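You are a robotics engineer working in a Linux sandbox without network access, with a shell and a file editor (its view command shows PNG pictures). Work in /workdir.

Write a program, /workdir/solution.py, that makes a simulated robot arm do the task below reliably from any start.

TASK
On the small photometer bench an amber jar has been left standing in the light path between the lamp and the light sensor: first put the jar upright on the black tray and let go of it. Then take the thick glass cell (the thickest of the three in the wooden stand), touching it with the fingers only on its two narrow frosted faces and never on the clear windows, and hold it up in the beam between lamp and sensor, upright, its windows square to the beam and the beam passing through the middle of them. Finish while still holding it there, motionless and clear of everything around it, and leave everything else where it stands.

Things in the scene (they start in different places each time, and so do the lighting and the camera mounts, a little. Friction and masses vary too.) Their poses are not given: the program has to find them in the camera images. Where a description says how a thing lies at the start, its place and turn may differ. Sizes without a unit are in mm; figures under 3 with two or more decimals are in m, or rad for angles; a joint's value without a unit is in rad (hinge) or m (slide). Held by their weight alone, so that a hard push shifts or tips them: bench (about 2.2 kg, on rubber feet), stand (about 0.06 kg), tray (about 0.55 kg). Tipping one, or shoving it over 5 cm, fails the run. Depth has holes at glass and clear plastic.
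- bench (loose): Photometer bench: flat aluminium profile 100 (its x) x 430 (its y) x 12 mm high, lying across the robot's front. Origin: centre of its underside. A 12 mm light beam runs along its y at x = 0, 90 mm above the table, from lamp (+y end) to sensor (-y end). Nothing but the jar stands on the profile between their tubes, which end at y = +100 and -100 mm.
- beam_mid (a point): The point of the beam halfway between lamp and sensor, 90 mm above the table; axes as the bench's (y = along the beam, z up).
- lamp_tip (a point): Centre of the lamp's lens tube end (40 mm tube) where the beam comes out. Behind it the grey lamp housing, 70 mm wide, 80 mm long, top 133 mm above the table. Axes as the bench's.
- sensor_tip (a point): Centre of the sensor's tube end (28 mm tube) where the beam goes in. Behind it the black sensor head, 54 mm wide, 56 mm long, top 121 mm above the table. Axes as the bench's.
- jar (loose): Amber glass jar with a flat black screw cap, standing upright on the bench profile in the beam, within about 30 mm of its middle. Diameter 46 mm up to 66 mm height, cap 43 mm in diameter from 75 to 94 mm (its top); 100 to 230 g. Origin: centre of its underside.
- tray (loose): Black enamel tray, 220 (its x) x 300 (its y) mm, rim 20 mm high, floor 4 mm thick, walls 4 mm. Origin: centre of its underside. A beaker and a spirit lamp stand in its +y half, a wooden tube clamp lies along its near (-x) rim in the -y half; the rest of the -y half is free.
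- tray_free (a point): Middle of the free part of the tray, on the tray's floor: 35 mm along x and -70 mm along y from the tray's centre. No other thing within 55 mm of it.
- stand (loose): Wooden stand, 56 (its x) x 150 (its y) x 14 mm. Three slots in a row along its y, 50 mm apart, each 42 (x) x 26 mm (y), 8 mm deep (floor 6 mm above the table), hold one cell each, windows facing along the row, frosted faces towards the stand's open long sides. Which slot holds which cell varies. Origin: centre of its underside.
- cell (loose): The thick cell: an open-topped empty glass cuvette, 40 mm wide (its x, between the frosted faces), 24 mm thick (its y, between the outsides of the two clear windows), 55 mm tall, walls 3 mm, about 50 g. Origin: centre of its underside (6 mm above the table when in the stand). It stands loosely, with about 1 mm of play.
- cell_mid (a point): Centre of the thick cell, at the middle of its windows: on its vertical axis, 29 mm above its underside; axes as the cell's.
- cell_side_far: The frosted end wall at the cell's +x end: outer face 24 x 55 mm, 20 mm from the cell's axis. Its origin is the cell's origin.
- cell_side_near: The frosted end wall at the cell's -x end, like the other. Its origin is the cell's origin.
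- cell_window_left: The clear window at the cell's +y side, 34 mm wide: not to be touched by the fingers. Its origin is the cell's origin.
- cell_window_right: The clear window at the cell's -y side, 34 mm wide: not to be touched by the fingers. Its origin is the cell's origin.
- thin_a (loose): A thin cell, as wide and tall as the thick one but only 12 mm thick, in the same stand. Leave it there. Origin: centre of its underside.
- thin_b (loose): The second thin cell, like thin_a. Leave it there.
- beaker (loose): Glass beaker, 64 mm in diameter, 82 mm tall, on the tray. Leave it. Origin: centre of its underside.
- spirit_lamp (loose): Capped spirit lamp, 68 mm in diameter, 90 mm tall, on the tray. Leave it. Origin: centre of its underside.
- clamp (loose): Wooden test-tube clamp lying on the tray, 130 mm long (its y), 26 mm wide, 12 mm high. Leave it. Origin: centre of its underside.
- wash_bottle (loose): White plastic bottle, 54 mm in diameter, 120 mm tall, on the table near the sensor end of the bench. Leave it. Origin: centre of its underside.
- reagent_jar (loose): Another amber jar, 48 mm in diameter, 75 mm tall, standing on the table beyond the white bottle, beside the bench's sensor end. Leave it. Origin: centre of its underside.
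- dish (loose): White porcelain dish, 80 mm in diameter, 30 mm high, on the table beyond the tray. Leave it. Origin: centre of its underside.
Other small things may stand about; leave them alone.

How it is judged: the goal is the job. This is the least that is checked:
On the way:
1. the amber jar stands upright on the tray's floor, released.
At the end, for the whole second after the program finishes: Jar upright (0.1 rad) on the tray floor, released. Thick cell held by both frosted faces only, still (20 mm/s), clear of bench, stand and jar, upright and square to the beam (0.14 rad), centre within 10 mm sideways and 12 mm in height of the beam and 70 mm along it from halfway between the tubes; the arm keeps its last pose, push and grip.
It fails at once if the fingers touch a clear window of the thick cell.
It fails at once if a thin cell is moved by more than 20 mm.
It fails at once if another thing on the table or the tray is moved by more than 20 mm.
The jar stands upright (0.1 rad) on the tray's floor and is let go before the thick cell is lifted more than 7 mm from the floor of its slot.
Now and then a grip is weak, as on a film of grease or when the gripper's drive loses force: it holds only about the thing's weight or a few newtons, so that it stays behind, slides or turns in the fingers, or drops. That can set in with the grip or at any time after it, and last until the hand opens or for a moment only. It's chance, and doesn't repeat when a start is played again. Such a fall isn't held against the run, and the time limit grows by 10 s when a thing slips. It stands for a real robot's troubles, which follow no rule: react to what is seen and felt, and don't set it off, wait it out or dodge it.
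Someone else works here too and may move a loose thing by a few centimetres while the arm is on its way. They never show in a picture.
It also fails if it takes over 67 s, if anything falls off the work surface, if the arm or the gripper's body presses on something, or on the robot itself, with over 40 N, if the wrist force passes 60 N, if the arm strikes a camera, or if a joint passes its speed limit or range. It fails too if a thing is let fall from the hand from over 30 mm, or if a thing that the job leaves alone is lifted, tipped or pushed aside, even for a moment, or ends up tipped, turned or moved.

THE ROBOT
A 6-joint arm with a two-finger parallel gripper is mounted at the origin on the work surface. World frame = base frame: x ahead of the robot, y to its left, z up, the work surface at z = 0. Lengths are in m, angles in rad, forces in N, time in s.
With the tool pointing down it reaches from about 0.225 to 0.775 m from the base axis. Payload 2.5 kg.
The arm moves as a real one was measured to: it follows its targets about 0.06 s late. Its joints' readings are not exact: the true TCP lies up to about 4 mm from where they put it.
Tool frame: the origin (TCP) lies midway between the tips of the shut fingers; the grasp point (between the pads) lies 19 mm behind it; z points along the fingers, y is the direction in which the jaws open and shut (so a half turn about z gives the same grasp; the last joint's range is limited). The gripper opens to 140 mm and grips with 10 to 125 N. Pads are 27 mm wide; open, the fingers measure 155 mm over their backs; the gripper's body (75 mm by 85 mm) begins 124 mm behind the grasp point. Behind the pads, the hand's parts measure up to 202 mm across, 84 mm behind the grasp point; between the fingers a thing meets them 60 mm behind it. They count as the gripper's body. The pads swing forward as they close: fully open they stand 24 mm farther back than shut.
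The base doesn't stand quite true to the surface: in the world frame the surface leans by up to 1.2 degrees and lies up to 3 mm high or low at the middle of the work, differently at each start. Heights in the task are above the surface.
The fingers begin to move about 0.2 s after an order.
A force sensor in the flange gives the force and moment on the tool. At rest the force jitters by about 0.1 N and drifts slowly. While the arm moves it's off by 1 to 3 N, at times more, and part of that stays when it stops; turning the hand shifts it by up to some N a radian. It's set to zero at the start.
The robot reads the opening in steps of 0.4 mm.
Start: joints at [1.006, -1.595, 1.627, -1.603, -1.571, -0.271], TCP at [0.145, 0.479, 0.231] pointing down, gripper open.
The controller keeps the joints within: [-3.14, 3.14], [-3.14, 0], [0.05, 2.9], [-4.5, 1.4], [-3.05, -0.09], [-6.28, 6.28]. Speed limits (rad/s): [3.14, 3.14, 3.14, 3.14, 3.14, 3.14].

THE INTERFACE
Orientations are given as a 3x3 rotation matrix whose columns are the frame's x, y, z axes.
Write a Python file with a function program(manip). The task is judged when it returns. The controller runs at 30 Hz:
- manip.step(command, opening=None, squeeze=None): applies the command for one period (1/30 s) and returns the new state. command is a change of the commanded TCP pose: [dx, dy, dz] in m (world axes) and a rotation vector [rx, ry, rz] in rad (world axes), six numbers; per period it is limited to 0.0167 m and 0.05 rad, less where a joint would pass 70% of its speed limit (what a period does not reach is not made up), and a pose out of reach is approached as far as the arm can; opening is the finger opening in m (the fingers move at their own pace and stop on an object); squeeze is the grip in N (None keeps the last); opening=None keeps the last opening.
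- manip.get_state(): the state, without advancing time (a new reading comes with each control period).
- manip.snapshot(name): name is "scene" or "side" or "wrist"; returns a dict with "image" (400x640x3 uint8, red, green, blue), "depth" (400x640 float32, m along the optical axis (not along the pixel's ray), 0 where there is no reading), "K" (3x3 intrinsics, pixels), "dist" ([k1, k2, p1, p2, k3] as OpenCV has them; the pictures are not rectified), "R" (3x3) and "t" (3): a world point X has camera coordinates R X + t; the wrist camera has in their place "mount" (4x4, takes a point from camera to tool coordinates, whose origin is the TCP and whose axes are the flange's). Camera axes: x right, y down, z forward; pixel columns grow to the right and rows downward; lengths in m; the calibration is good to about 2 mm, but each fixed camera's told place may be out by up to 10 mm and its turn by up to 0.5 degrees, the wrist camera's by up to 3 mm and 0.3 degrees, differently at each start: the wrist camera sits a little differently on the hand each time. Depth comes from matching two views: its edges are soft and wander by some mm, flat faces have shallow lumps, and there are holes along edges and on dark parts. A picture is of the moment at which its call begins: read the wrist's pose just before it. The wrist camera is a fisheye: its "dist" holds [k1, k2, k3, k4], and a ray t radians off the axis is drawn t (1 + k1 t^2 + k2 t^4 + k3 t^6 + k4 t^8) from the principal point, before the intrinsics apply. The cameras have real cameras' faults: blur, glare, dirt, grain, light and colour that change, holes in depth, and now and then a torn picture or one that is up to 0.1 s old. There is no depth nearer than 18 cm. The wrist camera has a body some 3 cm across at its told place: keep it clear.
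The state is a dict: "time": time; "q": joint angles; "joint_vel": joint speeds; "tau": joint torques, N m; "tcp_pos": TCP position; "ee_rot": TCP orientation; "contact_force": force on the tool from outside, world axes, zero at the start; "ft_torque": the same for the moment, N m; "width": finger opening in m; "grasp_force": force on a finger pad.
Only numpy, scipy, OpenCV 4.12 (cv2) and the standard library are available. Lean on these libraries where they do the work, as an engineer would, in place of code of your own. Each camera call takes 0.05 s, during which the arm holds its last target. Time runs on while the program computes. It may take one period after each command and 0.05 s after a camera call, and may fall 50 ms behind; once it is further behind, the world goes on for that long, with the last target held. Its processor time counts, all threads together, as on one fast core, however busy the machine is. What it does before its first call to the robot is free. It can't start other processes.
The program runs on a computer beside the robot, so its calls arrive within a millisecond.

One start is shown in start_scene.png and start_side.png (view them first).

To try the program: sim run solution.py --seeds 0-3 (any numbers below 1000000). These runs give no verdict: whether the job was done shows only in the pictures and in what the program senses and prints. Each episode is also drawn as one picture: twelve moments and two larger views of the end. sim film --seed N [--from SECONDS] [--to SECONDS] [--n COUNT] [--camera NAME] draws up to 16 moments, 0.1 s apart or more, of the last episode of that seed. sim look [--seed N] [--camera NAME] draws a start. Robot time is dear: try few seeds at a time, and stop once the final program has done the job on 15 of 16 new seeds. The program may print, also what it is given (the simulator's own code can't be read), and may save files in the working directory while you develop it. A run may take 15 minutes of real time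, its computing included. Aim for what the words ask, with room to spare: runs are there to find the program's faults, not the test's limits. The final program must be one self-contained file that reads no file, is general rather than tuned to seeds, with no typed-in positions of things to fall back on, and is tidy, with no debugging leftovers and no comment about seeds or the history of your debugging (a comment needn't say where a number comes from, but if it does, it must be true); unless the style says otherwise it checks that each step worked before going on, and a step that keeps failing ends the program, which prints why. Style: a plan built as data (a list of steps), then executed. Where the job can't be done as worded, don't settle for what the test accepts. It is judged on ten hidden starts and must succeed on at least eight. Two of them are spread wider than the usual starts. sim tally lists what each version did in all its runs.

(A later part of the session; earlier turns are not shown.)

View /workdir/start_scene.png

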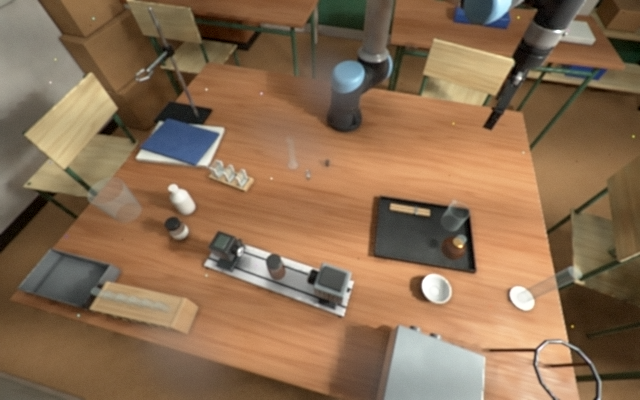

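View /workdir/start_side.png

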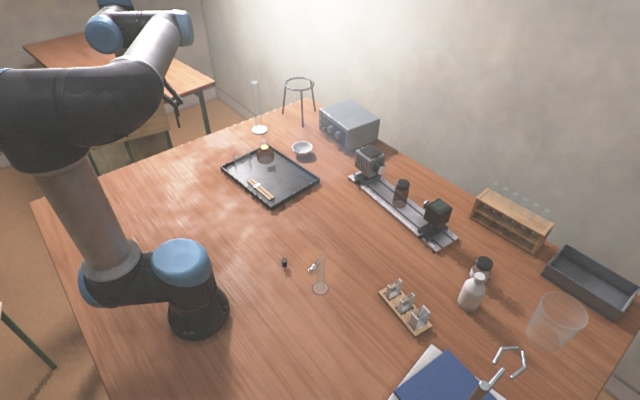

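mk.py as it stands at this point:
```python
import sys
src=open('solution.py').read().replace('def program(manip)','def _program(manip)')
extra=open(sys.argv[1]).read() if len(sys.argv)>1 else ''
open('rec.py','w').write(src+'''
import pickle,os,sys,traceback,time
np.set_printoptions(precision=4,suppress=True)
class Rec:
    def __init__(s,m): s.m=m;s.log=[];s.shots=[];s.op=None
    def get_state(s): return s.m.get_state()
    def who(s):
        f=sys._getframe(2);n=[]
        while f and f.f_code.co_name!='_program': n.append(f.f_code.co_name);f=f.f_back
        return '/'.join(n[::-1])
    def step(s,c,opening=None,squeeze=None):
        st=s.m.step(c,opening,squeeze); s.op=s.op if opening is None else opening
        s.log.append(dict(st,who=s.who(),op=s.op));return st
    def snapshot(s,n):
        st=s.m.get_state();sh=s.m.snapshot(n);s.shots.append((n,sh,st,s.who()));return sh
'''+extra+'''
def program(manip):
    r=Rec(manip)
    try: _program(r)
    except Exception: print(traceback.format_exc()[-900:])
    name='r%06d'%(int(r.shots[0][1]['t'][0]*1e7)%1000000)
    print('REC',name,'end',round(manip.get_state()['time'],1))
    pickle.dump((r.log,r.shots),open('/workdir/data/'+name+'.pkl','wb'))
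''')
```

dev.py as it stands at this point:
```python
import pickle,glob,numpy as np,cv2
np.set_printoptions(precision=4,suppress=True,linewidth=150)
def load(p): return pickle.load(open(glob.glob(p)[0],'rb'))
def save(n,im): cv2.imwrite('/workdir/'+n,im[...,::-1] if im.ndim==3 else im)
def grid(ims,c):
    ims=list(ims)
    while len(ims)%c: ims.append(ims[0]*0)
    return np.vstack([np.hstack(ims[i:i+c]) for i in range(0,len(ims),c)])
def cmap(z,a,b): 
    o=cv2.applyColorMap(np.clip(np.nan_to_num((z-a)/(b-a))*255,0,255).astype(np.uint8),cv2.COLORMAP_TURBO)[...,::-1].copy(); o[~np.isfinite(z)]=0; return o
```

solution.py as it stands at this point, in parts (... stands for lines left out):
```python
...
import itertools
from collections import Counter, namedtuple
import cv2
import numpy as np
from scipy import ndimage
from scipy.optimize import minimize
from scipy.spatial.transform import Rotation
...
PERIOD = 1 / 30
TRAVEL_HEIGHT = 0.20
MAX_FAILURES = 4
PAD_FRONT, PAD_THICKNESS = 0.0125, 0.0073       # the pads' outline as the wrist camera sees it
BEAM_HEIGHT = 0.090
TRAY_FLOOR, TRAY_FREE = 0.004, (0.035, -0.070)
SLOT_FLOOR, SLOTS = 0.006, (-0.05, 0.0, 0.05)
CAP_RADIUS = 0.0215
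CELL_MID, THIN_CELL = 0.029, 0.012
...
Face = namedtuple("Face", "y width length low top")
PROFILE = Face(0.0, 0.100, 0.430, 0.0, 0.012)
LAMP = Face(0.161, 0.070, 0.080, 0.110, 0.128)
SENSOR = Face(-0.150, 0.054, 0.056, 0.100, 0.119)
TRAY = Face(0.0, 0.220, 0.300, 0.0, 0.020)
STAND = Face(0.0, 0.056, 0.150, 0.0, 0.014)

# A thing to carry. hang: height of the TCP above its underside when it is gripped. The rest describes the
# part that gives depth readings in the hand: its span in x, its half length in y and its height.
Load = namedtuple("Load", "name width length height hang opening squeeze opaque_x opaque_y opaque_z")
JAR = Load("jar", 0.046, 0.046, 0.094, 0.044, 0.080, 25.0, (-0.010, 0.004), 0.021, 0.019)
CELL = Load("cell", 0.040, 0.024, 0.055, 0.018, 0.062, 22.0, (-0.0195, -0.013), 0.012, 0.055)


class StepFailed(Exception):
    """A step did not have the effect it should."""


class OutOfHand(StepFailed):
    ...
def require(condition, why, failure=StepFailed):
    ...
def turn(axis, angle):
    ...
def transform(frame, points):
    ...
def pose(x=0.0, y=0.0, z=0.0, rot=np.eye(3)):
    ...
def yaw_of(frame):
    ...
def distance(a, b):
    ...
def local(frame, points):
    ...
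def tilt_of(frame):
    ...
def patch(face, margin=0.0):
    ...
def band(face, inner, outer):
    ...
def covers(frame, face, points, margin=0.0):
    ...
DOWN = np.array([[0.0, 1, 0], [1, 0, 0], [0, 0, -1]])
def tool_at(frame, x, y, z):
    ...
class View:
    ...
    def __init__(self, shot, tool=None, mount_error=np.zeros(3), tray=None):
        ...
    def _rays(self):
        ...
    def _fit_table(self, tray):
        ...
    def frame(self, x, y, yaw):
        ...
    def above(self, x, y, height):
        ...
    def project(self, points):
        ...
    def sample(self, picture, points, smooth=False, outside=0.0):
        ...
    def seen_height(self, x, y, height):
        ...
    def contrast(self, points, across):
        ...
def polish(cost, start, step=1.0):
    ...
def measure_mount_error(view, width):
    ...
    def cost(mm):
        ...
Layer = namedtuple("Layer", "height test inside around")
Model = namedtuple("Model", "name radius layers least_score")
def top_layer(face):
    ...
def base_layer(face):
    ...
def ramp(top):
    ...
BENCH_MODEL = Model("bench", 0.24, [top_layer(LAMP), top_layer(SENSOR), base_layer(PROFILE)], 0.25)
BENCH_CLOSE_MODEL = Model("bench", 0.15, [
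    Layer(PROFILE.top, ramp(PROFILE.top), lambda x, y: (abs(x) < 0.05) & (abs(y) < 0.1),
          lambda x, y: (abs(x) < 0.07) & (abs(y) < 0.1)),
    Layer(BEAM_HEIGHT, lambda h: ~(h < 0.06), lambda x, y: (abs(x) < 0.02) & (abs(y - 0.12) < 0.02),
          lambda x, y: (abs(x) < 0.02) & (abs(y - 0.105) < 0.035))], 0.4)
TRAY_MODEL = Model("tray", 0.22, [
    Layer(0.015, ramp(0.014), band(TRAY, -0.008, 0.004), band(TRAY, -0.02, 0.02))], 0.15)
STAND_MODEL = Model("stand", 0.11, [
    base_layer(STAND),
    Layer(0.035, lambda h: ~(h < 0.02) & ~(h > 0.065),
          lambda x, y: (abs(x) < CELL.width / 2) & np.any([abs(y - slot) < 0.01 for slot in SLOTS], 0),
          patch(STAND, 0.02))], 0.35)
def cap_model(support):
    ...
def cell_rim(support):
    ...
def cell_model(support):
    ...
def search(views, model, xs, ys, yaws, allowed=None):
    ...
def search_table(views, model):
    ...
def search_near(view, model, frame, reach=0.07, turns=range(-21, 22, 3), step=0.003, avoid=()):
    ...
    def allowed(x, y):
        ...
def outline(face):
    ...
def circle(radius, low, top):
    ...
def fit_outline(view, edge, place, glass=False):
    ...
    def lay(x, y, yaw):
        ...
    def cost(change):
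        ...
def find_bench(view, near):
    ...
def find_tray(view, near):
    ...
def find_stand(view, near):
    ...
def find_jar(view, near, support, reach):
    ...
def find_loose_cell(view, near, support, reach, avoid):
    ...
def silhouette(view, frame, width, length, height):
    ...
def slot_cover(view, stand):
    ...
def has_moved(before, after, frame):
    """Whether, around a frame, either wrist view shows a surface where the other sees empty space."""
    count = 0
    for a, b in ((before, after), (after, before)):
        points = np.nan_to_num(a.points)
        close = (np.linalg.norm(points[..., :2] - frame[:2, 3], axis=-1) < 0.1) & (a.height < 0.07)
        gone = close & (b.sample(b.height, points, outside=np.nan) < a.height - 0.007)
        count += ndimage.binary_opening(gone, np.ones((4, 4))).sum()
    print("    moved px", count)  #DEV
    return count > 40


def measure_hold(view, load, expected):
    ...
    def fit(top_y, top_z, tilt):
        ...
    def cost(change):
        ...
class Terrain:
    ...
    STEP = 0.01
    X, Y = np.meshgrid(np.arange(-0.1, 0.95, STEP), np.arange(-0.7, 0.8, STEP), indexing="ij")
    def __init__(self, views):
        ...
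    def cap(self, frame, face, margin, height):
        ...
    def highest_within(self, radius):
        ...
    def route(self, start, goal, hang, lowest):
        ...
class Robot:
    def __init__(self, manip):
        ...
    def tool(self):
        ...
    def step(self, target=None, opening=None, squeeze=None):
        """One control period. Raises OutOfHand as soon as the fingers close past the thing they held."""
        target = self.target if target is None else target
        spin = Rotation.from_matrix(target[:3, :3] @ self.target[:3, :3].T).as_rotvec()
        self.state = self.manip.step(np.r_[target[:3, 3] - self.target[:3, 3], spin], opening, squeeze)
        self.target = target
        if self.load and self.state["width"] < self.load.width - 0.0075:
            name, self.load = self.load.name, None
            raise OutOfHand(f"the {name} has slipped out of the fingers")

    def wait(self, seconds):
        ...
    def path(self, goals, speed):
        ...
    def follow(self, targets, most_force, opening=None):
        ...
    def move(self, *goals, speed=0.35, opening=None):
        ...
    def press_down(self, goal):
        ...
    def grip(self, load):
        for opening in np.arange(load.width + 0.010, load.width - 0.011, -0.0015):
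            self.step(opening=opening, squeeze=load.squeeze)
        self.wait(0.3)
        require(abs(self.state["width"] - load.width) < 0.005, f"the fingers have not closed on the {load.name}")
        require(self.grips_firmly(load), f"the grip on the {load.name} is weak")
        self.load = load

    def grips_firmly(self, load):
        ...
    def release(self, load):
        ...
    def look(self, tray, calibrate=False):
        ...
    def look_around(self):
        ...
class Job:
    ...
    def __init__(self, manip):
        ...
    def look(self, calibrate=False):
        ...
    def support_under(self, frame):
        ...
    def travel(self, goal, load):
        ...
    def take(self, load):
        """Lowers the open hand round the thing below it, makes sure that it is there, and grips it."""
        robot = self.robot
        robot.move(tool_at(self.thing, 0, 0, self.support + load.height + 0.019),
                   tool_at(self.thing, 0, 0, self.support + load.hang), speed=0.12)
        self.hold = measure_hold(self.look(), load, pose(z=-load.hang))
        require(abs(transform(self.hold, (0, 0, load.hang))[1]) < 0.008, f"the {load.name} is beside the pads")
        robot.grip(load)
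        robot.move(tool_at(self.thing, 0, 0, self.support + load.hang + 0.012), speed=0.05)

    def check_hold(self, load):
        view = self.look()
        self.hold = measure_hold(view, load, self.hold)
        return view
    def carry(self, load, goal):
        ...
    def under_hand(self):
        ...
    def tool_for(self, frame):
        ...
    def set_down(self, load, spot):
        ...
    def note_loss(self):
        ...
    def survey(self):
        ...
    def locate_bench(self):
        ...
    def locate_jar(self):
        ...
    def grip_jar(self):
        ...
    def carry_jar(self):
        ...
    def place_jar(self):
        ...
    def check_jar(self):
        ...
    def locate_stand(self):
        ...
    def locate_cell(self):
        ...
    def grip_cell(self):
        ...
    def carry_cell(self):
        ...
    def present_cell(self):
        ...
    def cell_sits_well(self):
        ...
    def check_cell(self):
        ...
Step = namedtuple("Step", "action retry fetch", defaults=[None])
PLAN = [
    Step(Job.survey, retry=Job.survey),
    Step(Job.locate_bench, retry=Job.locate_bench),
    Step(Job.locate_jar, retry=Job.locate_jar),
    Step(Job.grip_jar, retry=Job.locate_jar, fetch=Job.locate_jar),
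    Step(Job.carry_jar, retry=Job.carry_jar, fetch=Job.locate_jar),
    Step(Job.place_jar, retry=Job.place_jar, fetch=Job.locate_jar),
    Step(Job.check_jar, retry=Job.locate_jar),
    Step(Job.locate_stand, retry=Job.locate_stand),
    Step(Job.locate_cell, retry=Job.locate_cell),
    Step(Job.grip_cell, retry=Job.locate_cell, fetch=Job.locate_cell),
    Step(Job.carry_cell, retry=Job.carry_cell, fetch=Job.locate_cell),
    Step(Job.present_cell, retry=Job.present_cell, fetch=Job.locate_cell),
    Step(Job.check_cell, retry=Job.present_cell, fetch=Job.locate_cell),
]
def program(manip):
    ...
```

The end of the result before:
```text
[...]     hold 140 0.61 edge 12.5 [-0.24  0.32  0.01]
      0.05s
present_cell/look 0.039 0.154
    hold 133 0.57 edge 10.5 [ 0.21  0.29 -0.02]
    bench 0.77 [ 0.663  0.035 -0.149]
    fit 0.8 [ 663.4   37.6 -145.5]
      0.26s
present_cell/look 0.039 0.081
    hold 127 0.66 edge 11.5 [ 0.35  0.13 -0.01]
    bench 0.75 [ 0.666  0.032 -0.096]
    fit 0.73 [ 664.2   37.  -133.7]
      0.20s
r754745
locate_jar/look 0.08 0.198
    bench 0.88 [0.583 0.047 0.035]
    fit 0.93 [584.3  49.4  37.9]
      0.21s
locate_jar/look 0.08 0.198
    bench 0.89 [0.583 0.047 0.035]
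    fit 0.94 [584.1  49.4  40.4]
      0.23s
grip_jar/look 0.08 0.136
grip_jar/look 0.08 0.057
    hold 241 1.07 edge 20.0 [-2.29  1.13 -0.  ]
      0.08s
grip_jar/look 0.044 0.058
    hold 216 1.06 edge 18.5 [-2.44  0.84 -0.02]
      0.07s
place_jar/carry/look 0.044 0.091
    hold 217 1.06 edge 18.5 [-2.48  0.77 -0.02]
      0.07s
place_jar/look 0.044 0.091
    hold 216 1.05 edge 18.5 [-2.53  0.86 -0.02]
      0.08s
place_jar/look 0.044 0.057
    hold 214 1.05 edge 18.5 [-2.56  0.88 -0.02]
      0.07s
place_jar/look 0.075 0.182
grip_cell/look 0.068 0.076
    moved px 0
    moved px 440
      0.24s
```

```bash
cd /workdir; python3 - <<'E'
s=open('solution.py').read()
def rep(a,b):
    global s
    assert s.count(a)==1,(s.count(a),a); s=s.replace(a,b)
rep('''# A thing to carry. hang: height of the TCP above its underside when it is gripped. The rest describes the
# part that gives depth readings in the hand: its span in x, its half length in y and its height.
Load = namedtuple("Load", "name width length height hang opening squeeze opaque_x opaque_y opaque_z")
JAR = Load("jar", 0.046, 0.046, 0.094, 0.044, 0.080, 25.0, (-0.010, 0.004), 0.021, 0.019)
CELL = Load("cell", 0.040, 0.024, 0.055, 0.018, 0.062, 22.0, (-0.0195, -0.013), 0.012, 0.055)
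''','''# A thing to carry. hang: height of the TCP above its underside when it is gripped. shut: the opening ordered
# for the grip; for the cell it is wider than the windows, so that the pads stay off them if it slips out.
# opaque_*: the part that gives depth readings in the hand (its span in x, half length in y, and height).
Load = namedtuple("Load", "name width length height hang opening shut squeeze opaque_x opaque_y opaque_z")
JAR = Load("jar", width=0.046, length=0.046, height=0.094, hang=0.044, opening=0.080, shut=0.037, squeeze=25.0,
           opaque_x=(-0.010, 0.004), opaque_y=0.021, opaque_z=0.019)
CELL = Load("cell", width=0.040, length=0.024, height=0.055, hang=0.018, opening=0.062, shut=0.036, squeeze=22.0,
            opaque_x=(-0.0195, -0.013), opaque_y=0.012, opaque_z=0.055)
''')
rep("self.load.width - 0.0075","self.load.shut + 0.001")
rep("np.arange(load.width + 0.010, load.width - 0.011, -0.0015)","np.linspace(load.width + 0.008, load.shut, 10)")
rep("self.wait(0.3)\n        require(abs","self.wait(0.4)\n        require(abs")
rep('''        robot.move(tool_at(self.thing, 0, 0, self.support + load.hang + 0.012), speed=0.05)
''','''        robot.move(tool_at(self.thing, 0, 0, self.support + load.hang + 0.012), speed=0.05)
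        self.check_hold(load)
        if self.hold[2, 3] < -load.hang - 0.006:
            robot.press_down(tool_at(self.thing, 0, 0, self.support + load.hang))
            raise StepFailed(f"the {load.name} has not come up with the hand")
''')
rep("makes sure that it is there, and grips it.","makes sure that it is there, grips and tries it.")
rep("count > 40","count > 120")
rep('''        points = np.nan_to_num(a.points)
        close = (np.linalg.norm(points[..., :2] - frame[:2, 3], axis=-1) < 0.1) & (a.height < 0.07)
        gone = close & (b.sample(b.height, points, outside=np.nan) < a.height - 0.007)
''','''        points, height = np.nan_to_num(a.points[:300, 200:420]), a.height[:300, 200:420]
        close = (np.linalg.norm(points[..., :2] - frame[:2, 3], axis=-1) < 0.1) & (height < 0.07)
        gone = close & (b.sample(b.height, points, outside=np.nan) < height - 0.007)
''')
open('solution.py','w').write(s)
E
python3 mk.py; sim run rec.py --seeds 4-7 > out.txt; cat out.txt
```

```text
seed 4: ran (27.77 s, 0.44 s of it while the program computed)
  peaks (forces smoothed over 0.04 s; joint_speed as a share of its limit): {'wrist_N': 8.25, 'joint_speed': 0.3}
  printed:
    0.0 survey
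        bench 0.66 [ 0.635 -0.035 -0.175]
        tray 0.41 [0.38 0.31 0.  ]
        stand 0.65 [ 0.39  -0.225 -0.436]
    0.0 locate_bench
        mount [-0.0513  1.5867  0.    ]
        bench 0.88 [ 0.637 -0.039 -0.122]
        fit 0.93 [ 637.   -41.1 -141.7]
    3.1 locate_jar
        mount [-0.0573  1.5551  0.    ]
        jar's cap 0.89 [ 0.653 -0.015 -0.142]
        fit 0.96 [654.1 -16.1  70.8]
    3.4 grip_jar
        mount [-0.3919  1.227   0.    ]
        jar's cap 0.81 [ 0.654 -0.014 -0.142]
        fit 1.17 [ 655.2  -14.7 -387. ]
        hold 241 1.08 edge 21.0 [-1.47 -0.4  -0.01]
        hold 217 1.07 edge 21.0 [-1.29 -0.85 -0.01]
    7.3 carry_jar
        hold 217 1.07 edge 21.0 [-1.41 -0.79 -0.01]
        route [119. 119. 119. 119. 119. 119. 119. 119. 119. 119. 119. 119. 119.] [0.52 0.1  0.12]
    10.7 place_jar
        hold 218 1.08 edge 21.0 [-1.23 -0.75 -0.01]
        tray 0.33 [ 0.384  0.308 -0.   ]
        hold 216 1.07 edge 21.0 [-1.39 -0.65 -0.01]
        touch [ 0.1459  0.1309 -0.9533]
    14.0 check_jar
        tray 0.37 [ 0.385  0.309 -0.   ]
        jar's cap 0.92 [ 0.419  0.24  -0.   ]
        fit 0.8 [419.8 239.2 284.6]
        cap slope [-0.0097 -0.0042] 0.09762104 [ 0.0348 -0.0698 -0.    ]
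    15.0 locate_stand
        mount [-0.4102  1.873   0.    ]
        stand 0.75 [ 0.39  -0.228 -0.384]
        fit 1.06 [ 390.8 -228.7 -392.4]
        cover [0.87 0.   0.  ]
    17.1 locate_cell
        mount [-0.3804  1.8704  0.    ]
        stand 0.72 [ 0.391 -0.229 -0.392]
        fit 1.05 [ 391.1 -228.7 -391.8]
        cover [0.91 0.   0.02]
    17.3 grip_cell
        moved px 0
        hold 169 0.42 edge 13.5 [ 2.31 -1.25 -0.01]
        hold 201 0.44 edge 13.5 [ 2.21 -1.23 -0.01]
    21.1 carry_cell
        hold 140 0.58 edge 14.5 [ 2.2  -0.84  0.  ]
        route [ 95.  95.  95.  95.  95.  95.  95.  85.  80.  80.  80.  89. 103. 117.
     120. 120.] [ 0.5  -0.09  0.08]
    24.9 present_cell
        hold 140 0.6 edge 13.5 [ 2.22 -0.86 -0.01]
        bench 0.78 [ 0.636 -0.039 -0.142]
        fit 0.83 [ 638.7  -34.  -121.3]
        hold 140 0.6 edge 13.5 [ 2.04 -0.87 -0.01]
    26.1 check_cell
        hold 137 0.64 edge 14.5 [ 1.98 -0.88  0.01]
        bench 0.76 [ 0.638 -0.038 -0.121]
        fit 0.79 [ 638.   -36.  -143.1]
        final [ 0.282  4.307 90.028  0.023]
    Done: the jar is on the tray and the thick cell is held in the beam.
    REC r349963 end 26.4
seed 5: ran (25.22 s, 0.39 s of it while the program computed)
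  peaks (forces smoothed over 0.04 s; joint_speed as a share of its limit): {'wrist_N': 3.01, 'joint_speed': 0.3}
  printed:
    0.0 survey
        bench 0.62 [ 0.63   0.15  -0.087]
        tray 0.34 [0.4   0.235 0.087]
        stand 0.64 [ 0.485 -0.135  0.262]
    0.0 locate_bench
        mount [1.66   2.2878 0.    ]
        bench 0.86 [ 0.632  0.146 -0.035]
        fit 0.95 [631.  146.9 -68.5]
    2.7 locate_jar
        mount [1.7066 2.3157 0.    ]
        jar's cap 0.9 [ 0.633  0.175 -0.069]
        fit 1.07 [ 633.1  174.5 -338.2]
    3.0 grip_jar
        mount [1.3547 2.6314 0.    ]
        jar's cap 0.84 [ 0.633  0.177 -0.069]
        fit 1.15 [ 633.4  176.  -346.9]
        hold 230 1.07 edge 20.0 [-1.49  0.05 -0.01]
        hold 191 1.07 edge 20.0 [-1.5  -0.04 -0.02]
    6.9 carry_jar
        hold 195 1.06 edge 20.0 [-1.45 -0.11 -0.02]
        route [119. 119. 119. 119. 119. 119. 119. 119.] [0.52 0.18 0.12]
    9.4 place_jar
        hold 200 1.07 edge 20.0 [-1.6  -0.08 -0.02]
        tray 0.36 [0.398 0.236 0.087]
        hold 209 1.07 edge 20.0 [-1.66  0.03 -0.01]
        touch [ 0.0736  0.0067 -1.0857]
    12.6 check_jar
        tray 0.39 [0.399 0.237 0.087]
        jar's cap 0.83 [0.439 0.171 0.087]
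        fit 0.81 [440.4 169.  386.7]
        cap slope [-0.0086 -0.0176] 0.09756293 [ 0.0353 -0.0714  0.    ]
    13.7 locate_stand
        mount [1.8341 2.1386 0.    ]
        stand 0.72 [ 0.482 -0.135  0.314]
        fit 1.19 [ 481.9 -135.2  312.1]
        cover [0.   0.   0.98]
    15.3 locate_cell
        mount [1.8697 2.1467 0.    ]
        stand 0.72 [ 0.482 -0.135  0.312]
        fit 1.19 [ 482.1 -135.2  317.8]
        cover [0.   0.02 0.99]
    15.6 grip_cell
        moved px 0
        hold 208 0.48 edge 12.5 [ 0.95 -0.05 -0.01]
        hold 155 0.54 edge 12.5 [ 1.27 -0.05 -0.01]
    19.5 carry_cell
        hold 208 0.69 edge 12.5 [ 1.19 -0.12 -0.01]
        route [94. 94. 94. 94. 82. 80. 80. 80. 80. 80. 80. 80.] [0.52 0.06 0.08]
    22.7 present_cell
        hold 218 0.67 edge 12.5 [ 1.19 -0.21 -0.01]
        bench 0.75 [ 0.63   0.149 -0.069]
        fit 0.74 [630.8 157.4 -79.6]
        hold 221 0.69 edge 12.5 [ 1.21 -0.18 -0.01]
    23.6 check_cell
        hold 210 0.68 edge 12.5 [ 0.88 -0.13 -0.  ]
        bench 0.73 [ 0.633  0.147 -0.027]
        fit 0.81 [631.3 152.3 -73.4]
        final [-0.886  5.852 89.986  0.007]
    Done: the jar is on the tray and the thick cell is held in the beam.
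    REC r831496 end 23.9
seed 6: ran (32.75 s, 0.6 s of it while the program computed)
  peaks (forces smoothed over 0.04 s; joint_speed as a share of its limit): {'wrist_N': 5.68, 'joint_speed': 0.31}
  printed:
    0.0 survey
        bench 0.58 [0.595 0.06  0.   ]
        tray 0.4 [0.405 0.43  0.   ]
        stand 0.66 [ 0.405 -0.3    0.087]
    0.0 locate_bench
        mount [-2.0314  1.7859  0.    ]
        bench 0.9 [ 0.591  0.056 -0.052]
        fit 0.96 [592.2  57.2 -33.5]
    3.0 locate_jar
        mount [-1.899   1.8005  0.    ]
        jar's cap 0.89 [ 0.592  0.073 -0.034]
        fit 1.0 [592.6  74.6 -94.6]
    3.3 grip_jar
        mount [-2.033   1.8833  0.    ]
        jar's cap 0.92 [ 0.593  0.077 -0.034]
        fit 1.06 [ 593.2   75.  -282.2]
        hold 242 1.07 edge 20.5 [-0.79  0.81 -0.01]
        hold 222 1.07 edge 20.5 [-0.81  0.54 -0.02]
    7.2 carry_jar
        hold 224 1.06 edge 20.5 [-0.85  0.58 -0.02]
        route [119. 119. 119. 119. 119. 119. 119. 119. 119. 119. 119. 119. 119.] [0.48 0.19 0.12]
    10.5 place_jar
        hold 218 1.05 edge 20.5 [-0.91  0.56 -0.02]
        tray 0.38 [0.4   0.428 0.   ]
        hold 220 1.07 edge 20.5 [-0.84  0.5  -0.02]
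        touch [0.1443 0.2442 0.0723]
    13.6 check_jar
        tray 0.45 [0.401 0.429 0.   ]
        jar's cap 0.9 [0.435 0.36  0.   ]
        fit 0.72 [435.6 359.9 285.6]
        cap slope [0.0046 0.0024] 0.097937405 [ 0.0346 -0.0691  0.    ]
    14.7 locate_stand
        mount [-1.7401  1.9542  0.    ]
        stand 0.78 [ 0.393 -0.303  0.035]
        fit 1.06 [ 394.5 -304.6   46.3]
        cover [0.   0.99 0.  ]
    17.3 locate_cell
        mount [-1.7431  2.1337  0.    ]
        stand 0.79 [ 0.395 -0.305  0.046]
        fit 1.04 [ 394.5 -304.9   45.8]
        cover [0.01 0.97 0.02]
    17.6 grip_cell
        moved px 0
        hold 189 0.5 edge 14.0 [2.1  0.11 0.01]
    20.6 s, grip_cell: the grip on the cell is weak
    20.6 locate_cell
        mount [-1.4802  2.1483  0.    ]
        stand 0.75 [ 0.395 -0.305  0.046]
        fit 1.07 [ 394.7 -304.6   44.5]
        cover [0.01 1.   0.  ]
    22.4 grip_cell
        moved px 0
        hold 180 0.45 edge 11.5 [ 1.76  0.47 -0.03]
        hold 211 0.46 edge 11.5 [ 2.    0.31 -0.04]
    26.2 carry_cell
        hold 142 0.61 edge 13.5 [ 1.99  0.51 -0.01]
        route [93. 93. 93. 93. 93. 90. 80. 80. 80. 80. 80. 80. 80. 89. 90. 90. 90.] [ 0.46 -0.09  0.08]
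    30.1 present_cell
        hold 133 0.64 edge 11.5 [ 1.66  0.47 -0.03]
        bench 0.78 [ 0.591  0.056 -0.034]
        fit 0.86 [593.   62.2 -32.1]
        hold 138 0.6 edge 11.5 [ 1.97  0.8  -0.03]
    31.1 check_cell
        hold 145 0.5 edge 11.5 [ 1.87  0.54 -0.03]
        bench 0.76 [ 0.592  0.058 -0.032]
        fit 0.8 [592.7  60.3 -35.7]
        final [ 0.188  2.891 89.905  0.033]
    Done: the jar is on the tray and the thick cell is held in the beam.
    REC r400592 end 31.4
seed 7: ran (25.51 s, 0.64 s of it while the program computed)
  peaks (forces smoothed over 0.04 s; joint_speed as a share of its limit): {'wrist_N': 6.38, 'joint_speed': 0.3}
  printed:
    0.0 survey
        bench 0.63 [ 0.62   0.02  -0.087]
        tray 0.38 [0.435 0.225 0.   ]
        stand 0.71 [ 0.47  -0.21   0.087]
    0.0 locate_bench
        mount [-1.7065  0.7502  0.    ]
        bench 0.86 [ 0.628  0.01  -0.087]
        fit 0.92 [627.8   9.6 -85.2]
    3.0 locate_jar
        mount [-1.87    0.7862  0.    ]
        jar's cap 0.9 [ 0.634  0.022 -0.085]
        fit 1.06 [633.4  22.1 286.9]
    3.3 grip_jar
        mount [-1.8438  0.6406  0.    ]
        jar's cap 0.9 [ 0.633  0.022 -0.085]
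        fit 1.2 [ 633.9   22.7 -392.8]
        hold 240 1.05 edge 20.5 [-1.02  0.68 -0.01]
        hold 219 1.06 edge 21.5 [-1.2   0.46 -0.  ]
    7.2 carry_jar
        hold 219 1.04 edge 20.5 [-1.19  0.42 -0.01]
        route [119. 119. 119. 119. 119. 119. 119. 119. 119.] [0.55 0.09 0.12]
    9.8 place_jar
        hold 216 1.05 edge 20.5 [-1.28  0.49 -0.01]
        tray 0.34 [0.442 0.217 0.052]
        hold 218 1.07 edge 20.5 [-1.21  0.51 -0.01]
        touch [0.1764 0.0888 0.0116]
    12.9 check_jar
        tray 0.4 [0.443 0.218 0.052]
        jar's cap 0.91 [0.481 0.151 0.052]
        fit 0.84 [480.9 150.6 349.9]
        cap slope [0.0142 0.0049] 0.09800232 [ 0.0343 -0.0693 -0.    ]
    14.0 locate_stand
        mount [-1.8516  0.8733  0.    ]
        stand 0.79 [ 0.473 -0.216  0.087]
        fit 1.07 [ 474.1 -216.1   78.3]
        cover [0. 1. 0.]
    15.8 locate_cell
        mount [-1.8021  0.7973  0.    ]
        stand 0.78 [ 0.474 -0.216  0.078]
        fit 1.05 [ 473.7 -216.2   80.2]
        cover [0.01 1.   0.01]
    16.1 grip_cell
        moved px 0
        hold 178 0.48 edge 11.5 [ 1.41  0.38 -0.02]
        hold 186 0.46 edge 11.5 [ 1.48  0.53 -0.03]
    19.8 carry_cell
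        hold 227 0.66 edge 11.5 [ 1.67  0.85 -0.03]
        route [93. 93. 93. 93. 93. 84. 80. 80. 80. 80. 80.] [ 0.52 -0.08  0.08]
    22.9 present_cell
        hold 134 0.61 edge 12.5 [ 1.63  0.93 -0.01]
        bench 0.76 [ 0.627  0.012 -0.085]
        fit 0.78 [627.4   9.4 -98.2]
        hold 240 0.69 edge 12.5 [ 1.38  0.84 -0.01]
    23.8 check_cell
        hold 225 0.69 edge 12.5 [ 1.19  0.71 -0.01]
        bench 0.77 [ 0.626  0.011 -0.098]
        fit 0.77 [628.7  16.7 -76.3]
        final [-0.779 -6.377 89.706  0.023]
    Done: the jar is on the tray and the thick cell is held in the beam.
    REC r644863 end 24.1
seed 4 drawn, picture: /workdir/pics/film_20_4.png
seed 5 drawn, picture: /workdir/pics/film_20_5.png
seed 6 drawn, picture: /workdir/pics/film_20_6.png
seed 7 drawn, picture: /workdir/pics/film_20_7.png
4 run
```

```bash
cd /workdir; cat > lg.py <<'E'
from dev import *; import sys
log,shots=load('data/%s.pkl'%sys.argv[1]); a,b=map(float,sys.argv[2:4]); k=int(sys.argv[4]) if len(sys.argv)>4 else 1
for l in [l for l in log if a<l['time']<b][::k]: print('%.2f'%l['time'],l['who'][:30],l['tcp_pos'].round(4),l['contact_force'].round(1),l['op'] and round(l['op'],4),round(l['width'],4),round(l['grasp_force'],1))
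E
python3 lg.py r400592 19.9 20.9; python3 lg.py r400592 24.6 25.8 2
```

View /workdir/pics/film_20_5.png

```text
19.93 grip_cell/take/grip/step [ 0.3949 -0.3047  0.0284] [-1.8 -0.1  0.6] 0.0453 0.0619 0.0
19.97 grip_cell/take/grip/step [ 0.3949 -0.3047  0.0284] [-1.6  0.3  0.8] 0.044 0.0619 0.0
20.00 grip_cell/take/grip/step [ 0.3949 -0.3047  0.0284] [-1.4  0.5  0.5] 0.0427 0.0619 0.0
20.03 grip_cell/take/grip/step [ 0.3949 -0.3047  0.0284] [-1.2  0.   0.9] 0.0413 0.0619 0.0
20.07 grip_cell/take/grip/step [ 0.3949 -0.3047  0.0284] [-1.6  0.6  0.4] 0.04 0.0562 0.0
20.10 grip_cell/take/grip/step [ 0.3949 -0.3047  0.0284] [-1.3  0.2  0.6] 0.0387 0.0486 0.0
20.13 grip_cell/take/grip/step [ 0.3949 -0.3047  0.0284] [-1.7  0.5  0.3] 0.0373 0.0457 0.0
20.17 grip_cell/take/grip/step [ 0.3949 -0.3047  0.0284] [-1.4  0.1  0.5] 0.036 0.0443 0.0
20.20 grip_cell/take/grip/wait/step [ 0.3949 -0.3047  0.0284] [-1.5  0.1  0.5] 0.036 0.0428 0.0
20.23 grip_cell/take/grip/wait/step [ 0.3949 -0.3047  0.0284] [-1.7  0.3  0.8] 0.036 0.0414 0.1
20.27 grip_cell/take/grip/wait/step [ 0.3949 -0.3047  0.0284] [-1.4  0.5  0.6] 0.036 0.0403 0.0
20.30 grip_cell/take/grip/wait/step [ 0.395  -0.3048  0.0285] [-1.9 -0.2  3.3] 0.036 0.0396 19.9
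20.33 grip_cell/take/grip/wait/step [ 0.395  -0.3048  0.0285] [-1.8 -0.1  2.3] 0.036 0.0392 21.7
20.37 grip_cell/take/grip/wait/step [ 0.3949 -0.3048  0.0285] [-1.9  0.1  2.2] 0.036 0.0392 21.7
20.40 grip_cell/take/grip/wait/step [ 0.3949 -0.3048  0.0285] [-2.1  0.1  2.3] 0.036 0.0392 21.7
20.43 grip_cell/take/grip/wait/step [ 0.395  -0.3048  0.0285] [-2.  -0.1  2.2] 0.036 0.0392 21.7
20.47 grip_cell/take/grip/wait/step [ 0.395  -0.3048  0.0285] [-1.8 -0.1  2.3] 0.036 0.0392 22.0
20.50 grip_cell/take/grip/wait/step [ 0.395  -0.3048  0.0285] [-2.  -0.1  2.1] 0.036 0.0392 22.0
20.53 grip_cell/take/grip/wait/step [ 0.3949 -0.3048  0.0285] [-2.2  0.2  0.8] 0.036 0.0396 12.0
20.57 grip_cell/take/grip/wait/step [ 0.3949 -0.3048  0.0285] [-1.4 -0.1  0.8] 0.036 0.04 3.8
20.60 locate_cell/travel/release/ste [ 0.3949 -0.3047  0.0285] [-1.8 -0.5  1. ] 0.062 0.04 1.6
20.63 locate_cell/travel/release/wai [ 0.3949 -0.3047  0.0284] [-1.7 -0.3  1.1] 0.062 0.04 1.3
20.67 locate_cell/travel/release/wai [ 0.3949 -0.3047  0.0284] [-1.7 -0.4  1. ] 0.062 0.04 1.2
20.70 locate_cell/travel/release/wai [ 0.3949 -0.3047  0.0284] [-1.9 -0.   0.7] 0.062 0.04 1.2
20.73 locate_cell/travel/release/wai [ 0.3949 -0.3047  0.0284] [-1.5  0.1  0.9] 0.062 0.04 1.2
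20.77 locate_cell/travel/release/wai [ 0.3949 -0.3047  0.0284] [-1.3 -0.1  0.7] 0.062 0.04 1.2
20.80 locate_cell/travel/release/wai [ 0.3949 -0.3047  0.0284] [-1.7 -0.   0.7] 0.062 0.0457 0.0
20.83 locate_cell/travel/release/wai [ 0.3949 -0.3047  0.0284] [-1.6  0.   0.8] 0.062 0.054 0.0
20.87 locate_cell/travel/release/wai [ 0.3949 -0.3047  0.0284] [-1.4 -0.3  0.9] 0.062 0.0608 0.0
24.68 grip_cell/take/grip/step [ 0.3951 -0.3044  0.0283] [-1.6  0.3  0.5] 0.048 0.0619 0.0
24.75 grip_cell/take/grip/step [ 0.3951 -0.3044  0.0283] [-1.1  0.2  0.5] 0.0453 0.0619 0.0
24.82 grip_cell/take/grip/step [ 0.3951 -0.3044  0.0283] [-1.3 -0.2  0.6] 0.0427 0.0619 0.0
24.88 grip_cell/take/grip/step [ 0.3951 -0.3044  0.0283] [-1.3 -0.1  0.3] 0.04 0.0562 0.0
24.95 grip_cell/take/grip/step [ 0.3951 -0.3044  0.0283] [-1.7 -0.   0.5] 0.0373 0.0457 0.0
25.02 grip_cell/take/grip/wait/step [ 0.3951 -0.3044  0.0283] [-1.6  0.1  0.7] 0.036 0.0428 0.0
25.08 grip_cell/take/grip/wait/step [ 0.3951 -0.3044  0.0283] [-1.8 -0.1  0.6] 0.036 0.0403 0.1
25.15 grip_cell/take/grip/wait/step [ 0.3951 -0.3045  0.0284] [-1.5  0.1  1.9] 0.036 0.0392 21.7
25.22 grip_cell/take/grip/wait/step [ 0.3951 -0.3045  0.0284] [-1.8  0.3  1.8] 0.036 0.0392 21.7
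25.28 grip_cell/take/grip/wait/step [ 0.3951 -0.3045  0.0284] [-1.6 -0.2  1.9] 0.036 0.0392 21.7
25.35 grip_cell/take/grip/wait/step [ 0.3951 -0.3045  0.0284] [-1.6  0.1  1.8] 0.036 0.0392 21.7
25.42 grip_cell/take/move/follow/ste [ 0.3951 -0.3045  0.0284] [-1.7  0.   1.9] 0.036 0.0392 21.7
25.48 grip_cell/take/move/follow/ste [ 0.3951 -0.3044  0.0285] [-1.4  0.2  0. ] 0.036 0.0392 21.6
25.55 grip_cell/take/move/follow/ste [ 0.395  -0.3043  0.0289] [-1.3  0.4 -0.9] 0.036 0.0392 21.6
25.62 grip_cell/take/move/follow/ste [ 0.395  -0.3043  0.0303] [-1.7  0.2 -0.8] 0.036 0.0392 21.6
25.68 grip_cell/take/move/follow/ste [ 0.3951 -0.3043  0.0327] [-1.9  0.2 -0.6] 0.036 0.0392 21.6
25.75 grip_cell/take/move/follow/ste [ 0.3952 -0.3043  0.0356] [-1.8  0.2 -0.3] 0.036 0.0392 21.6
```

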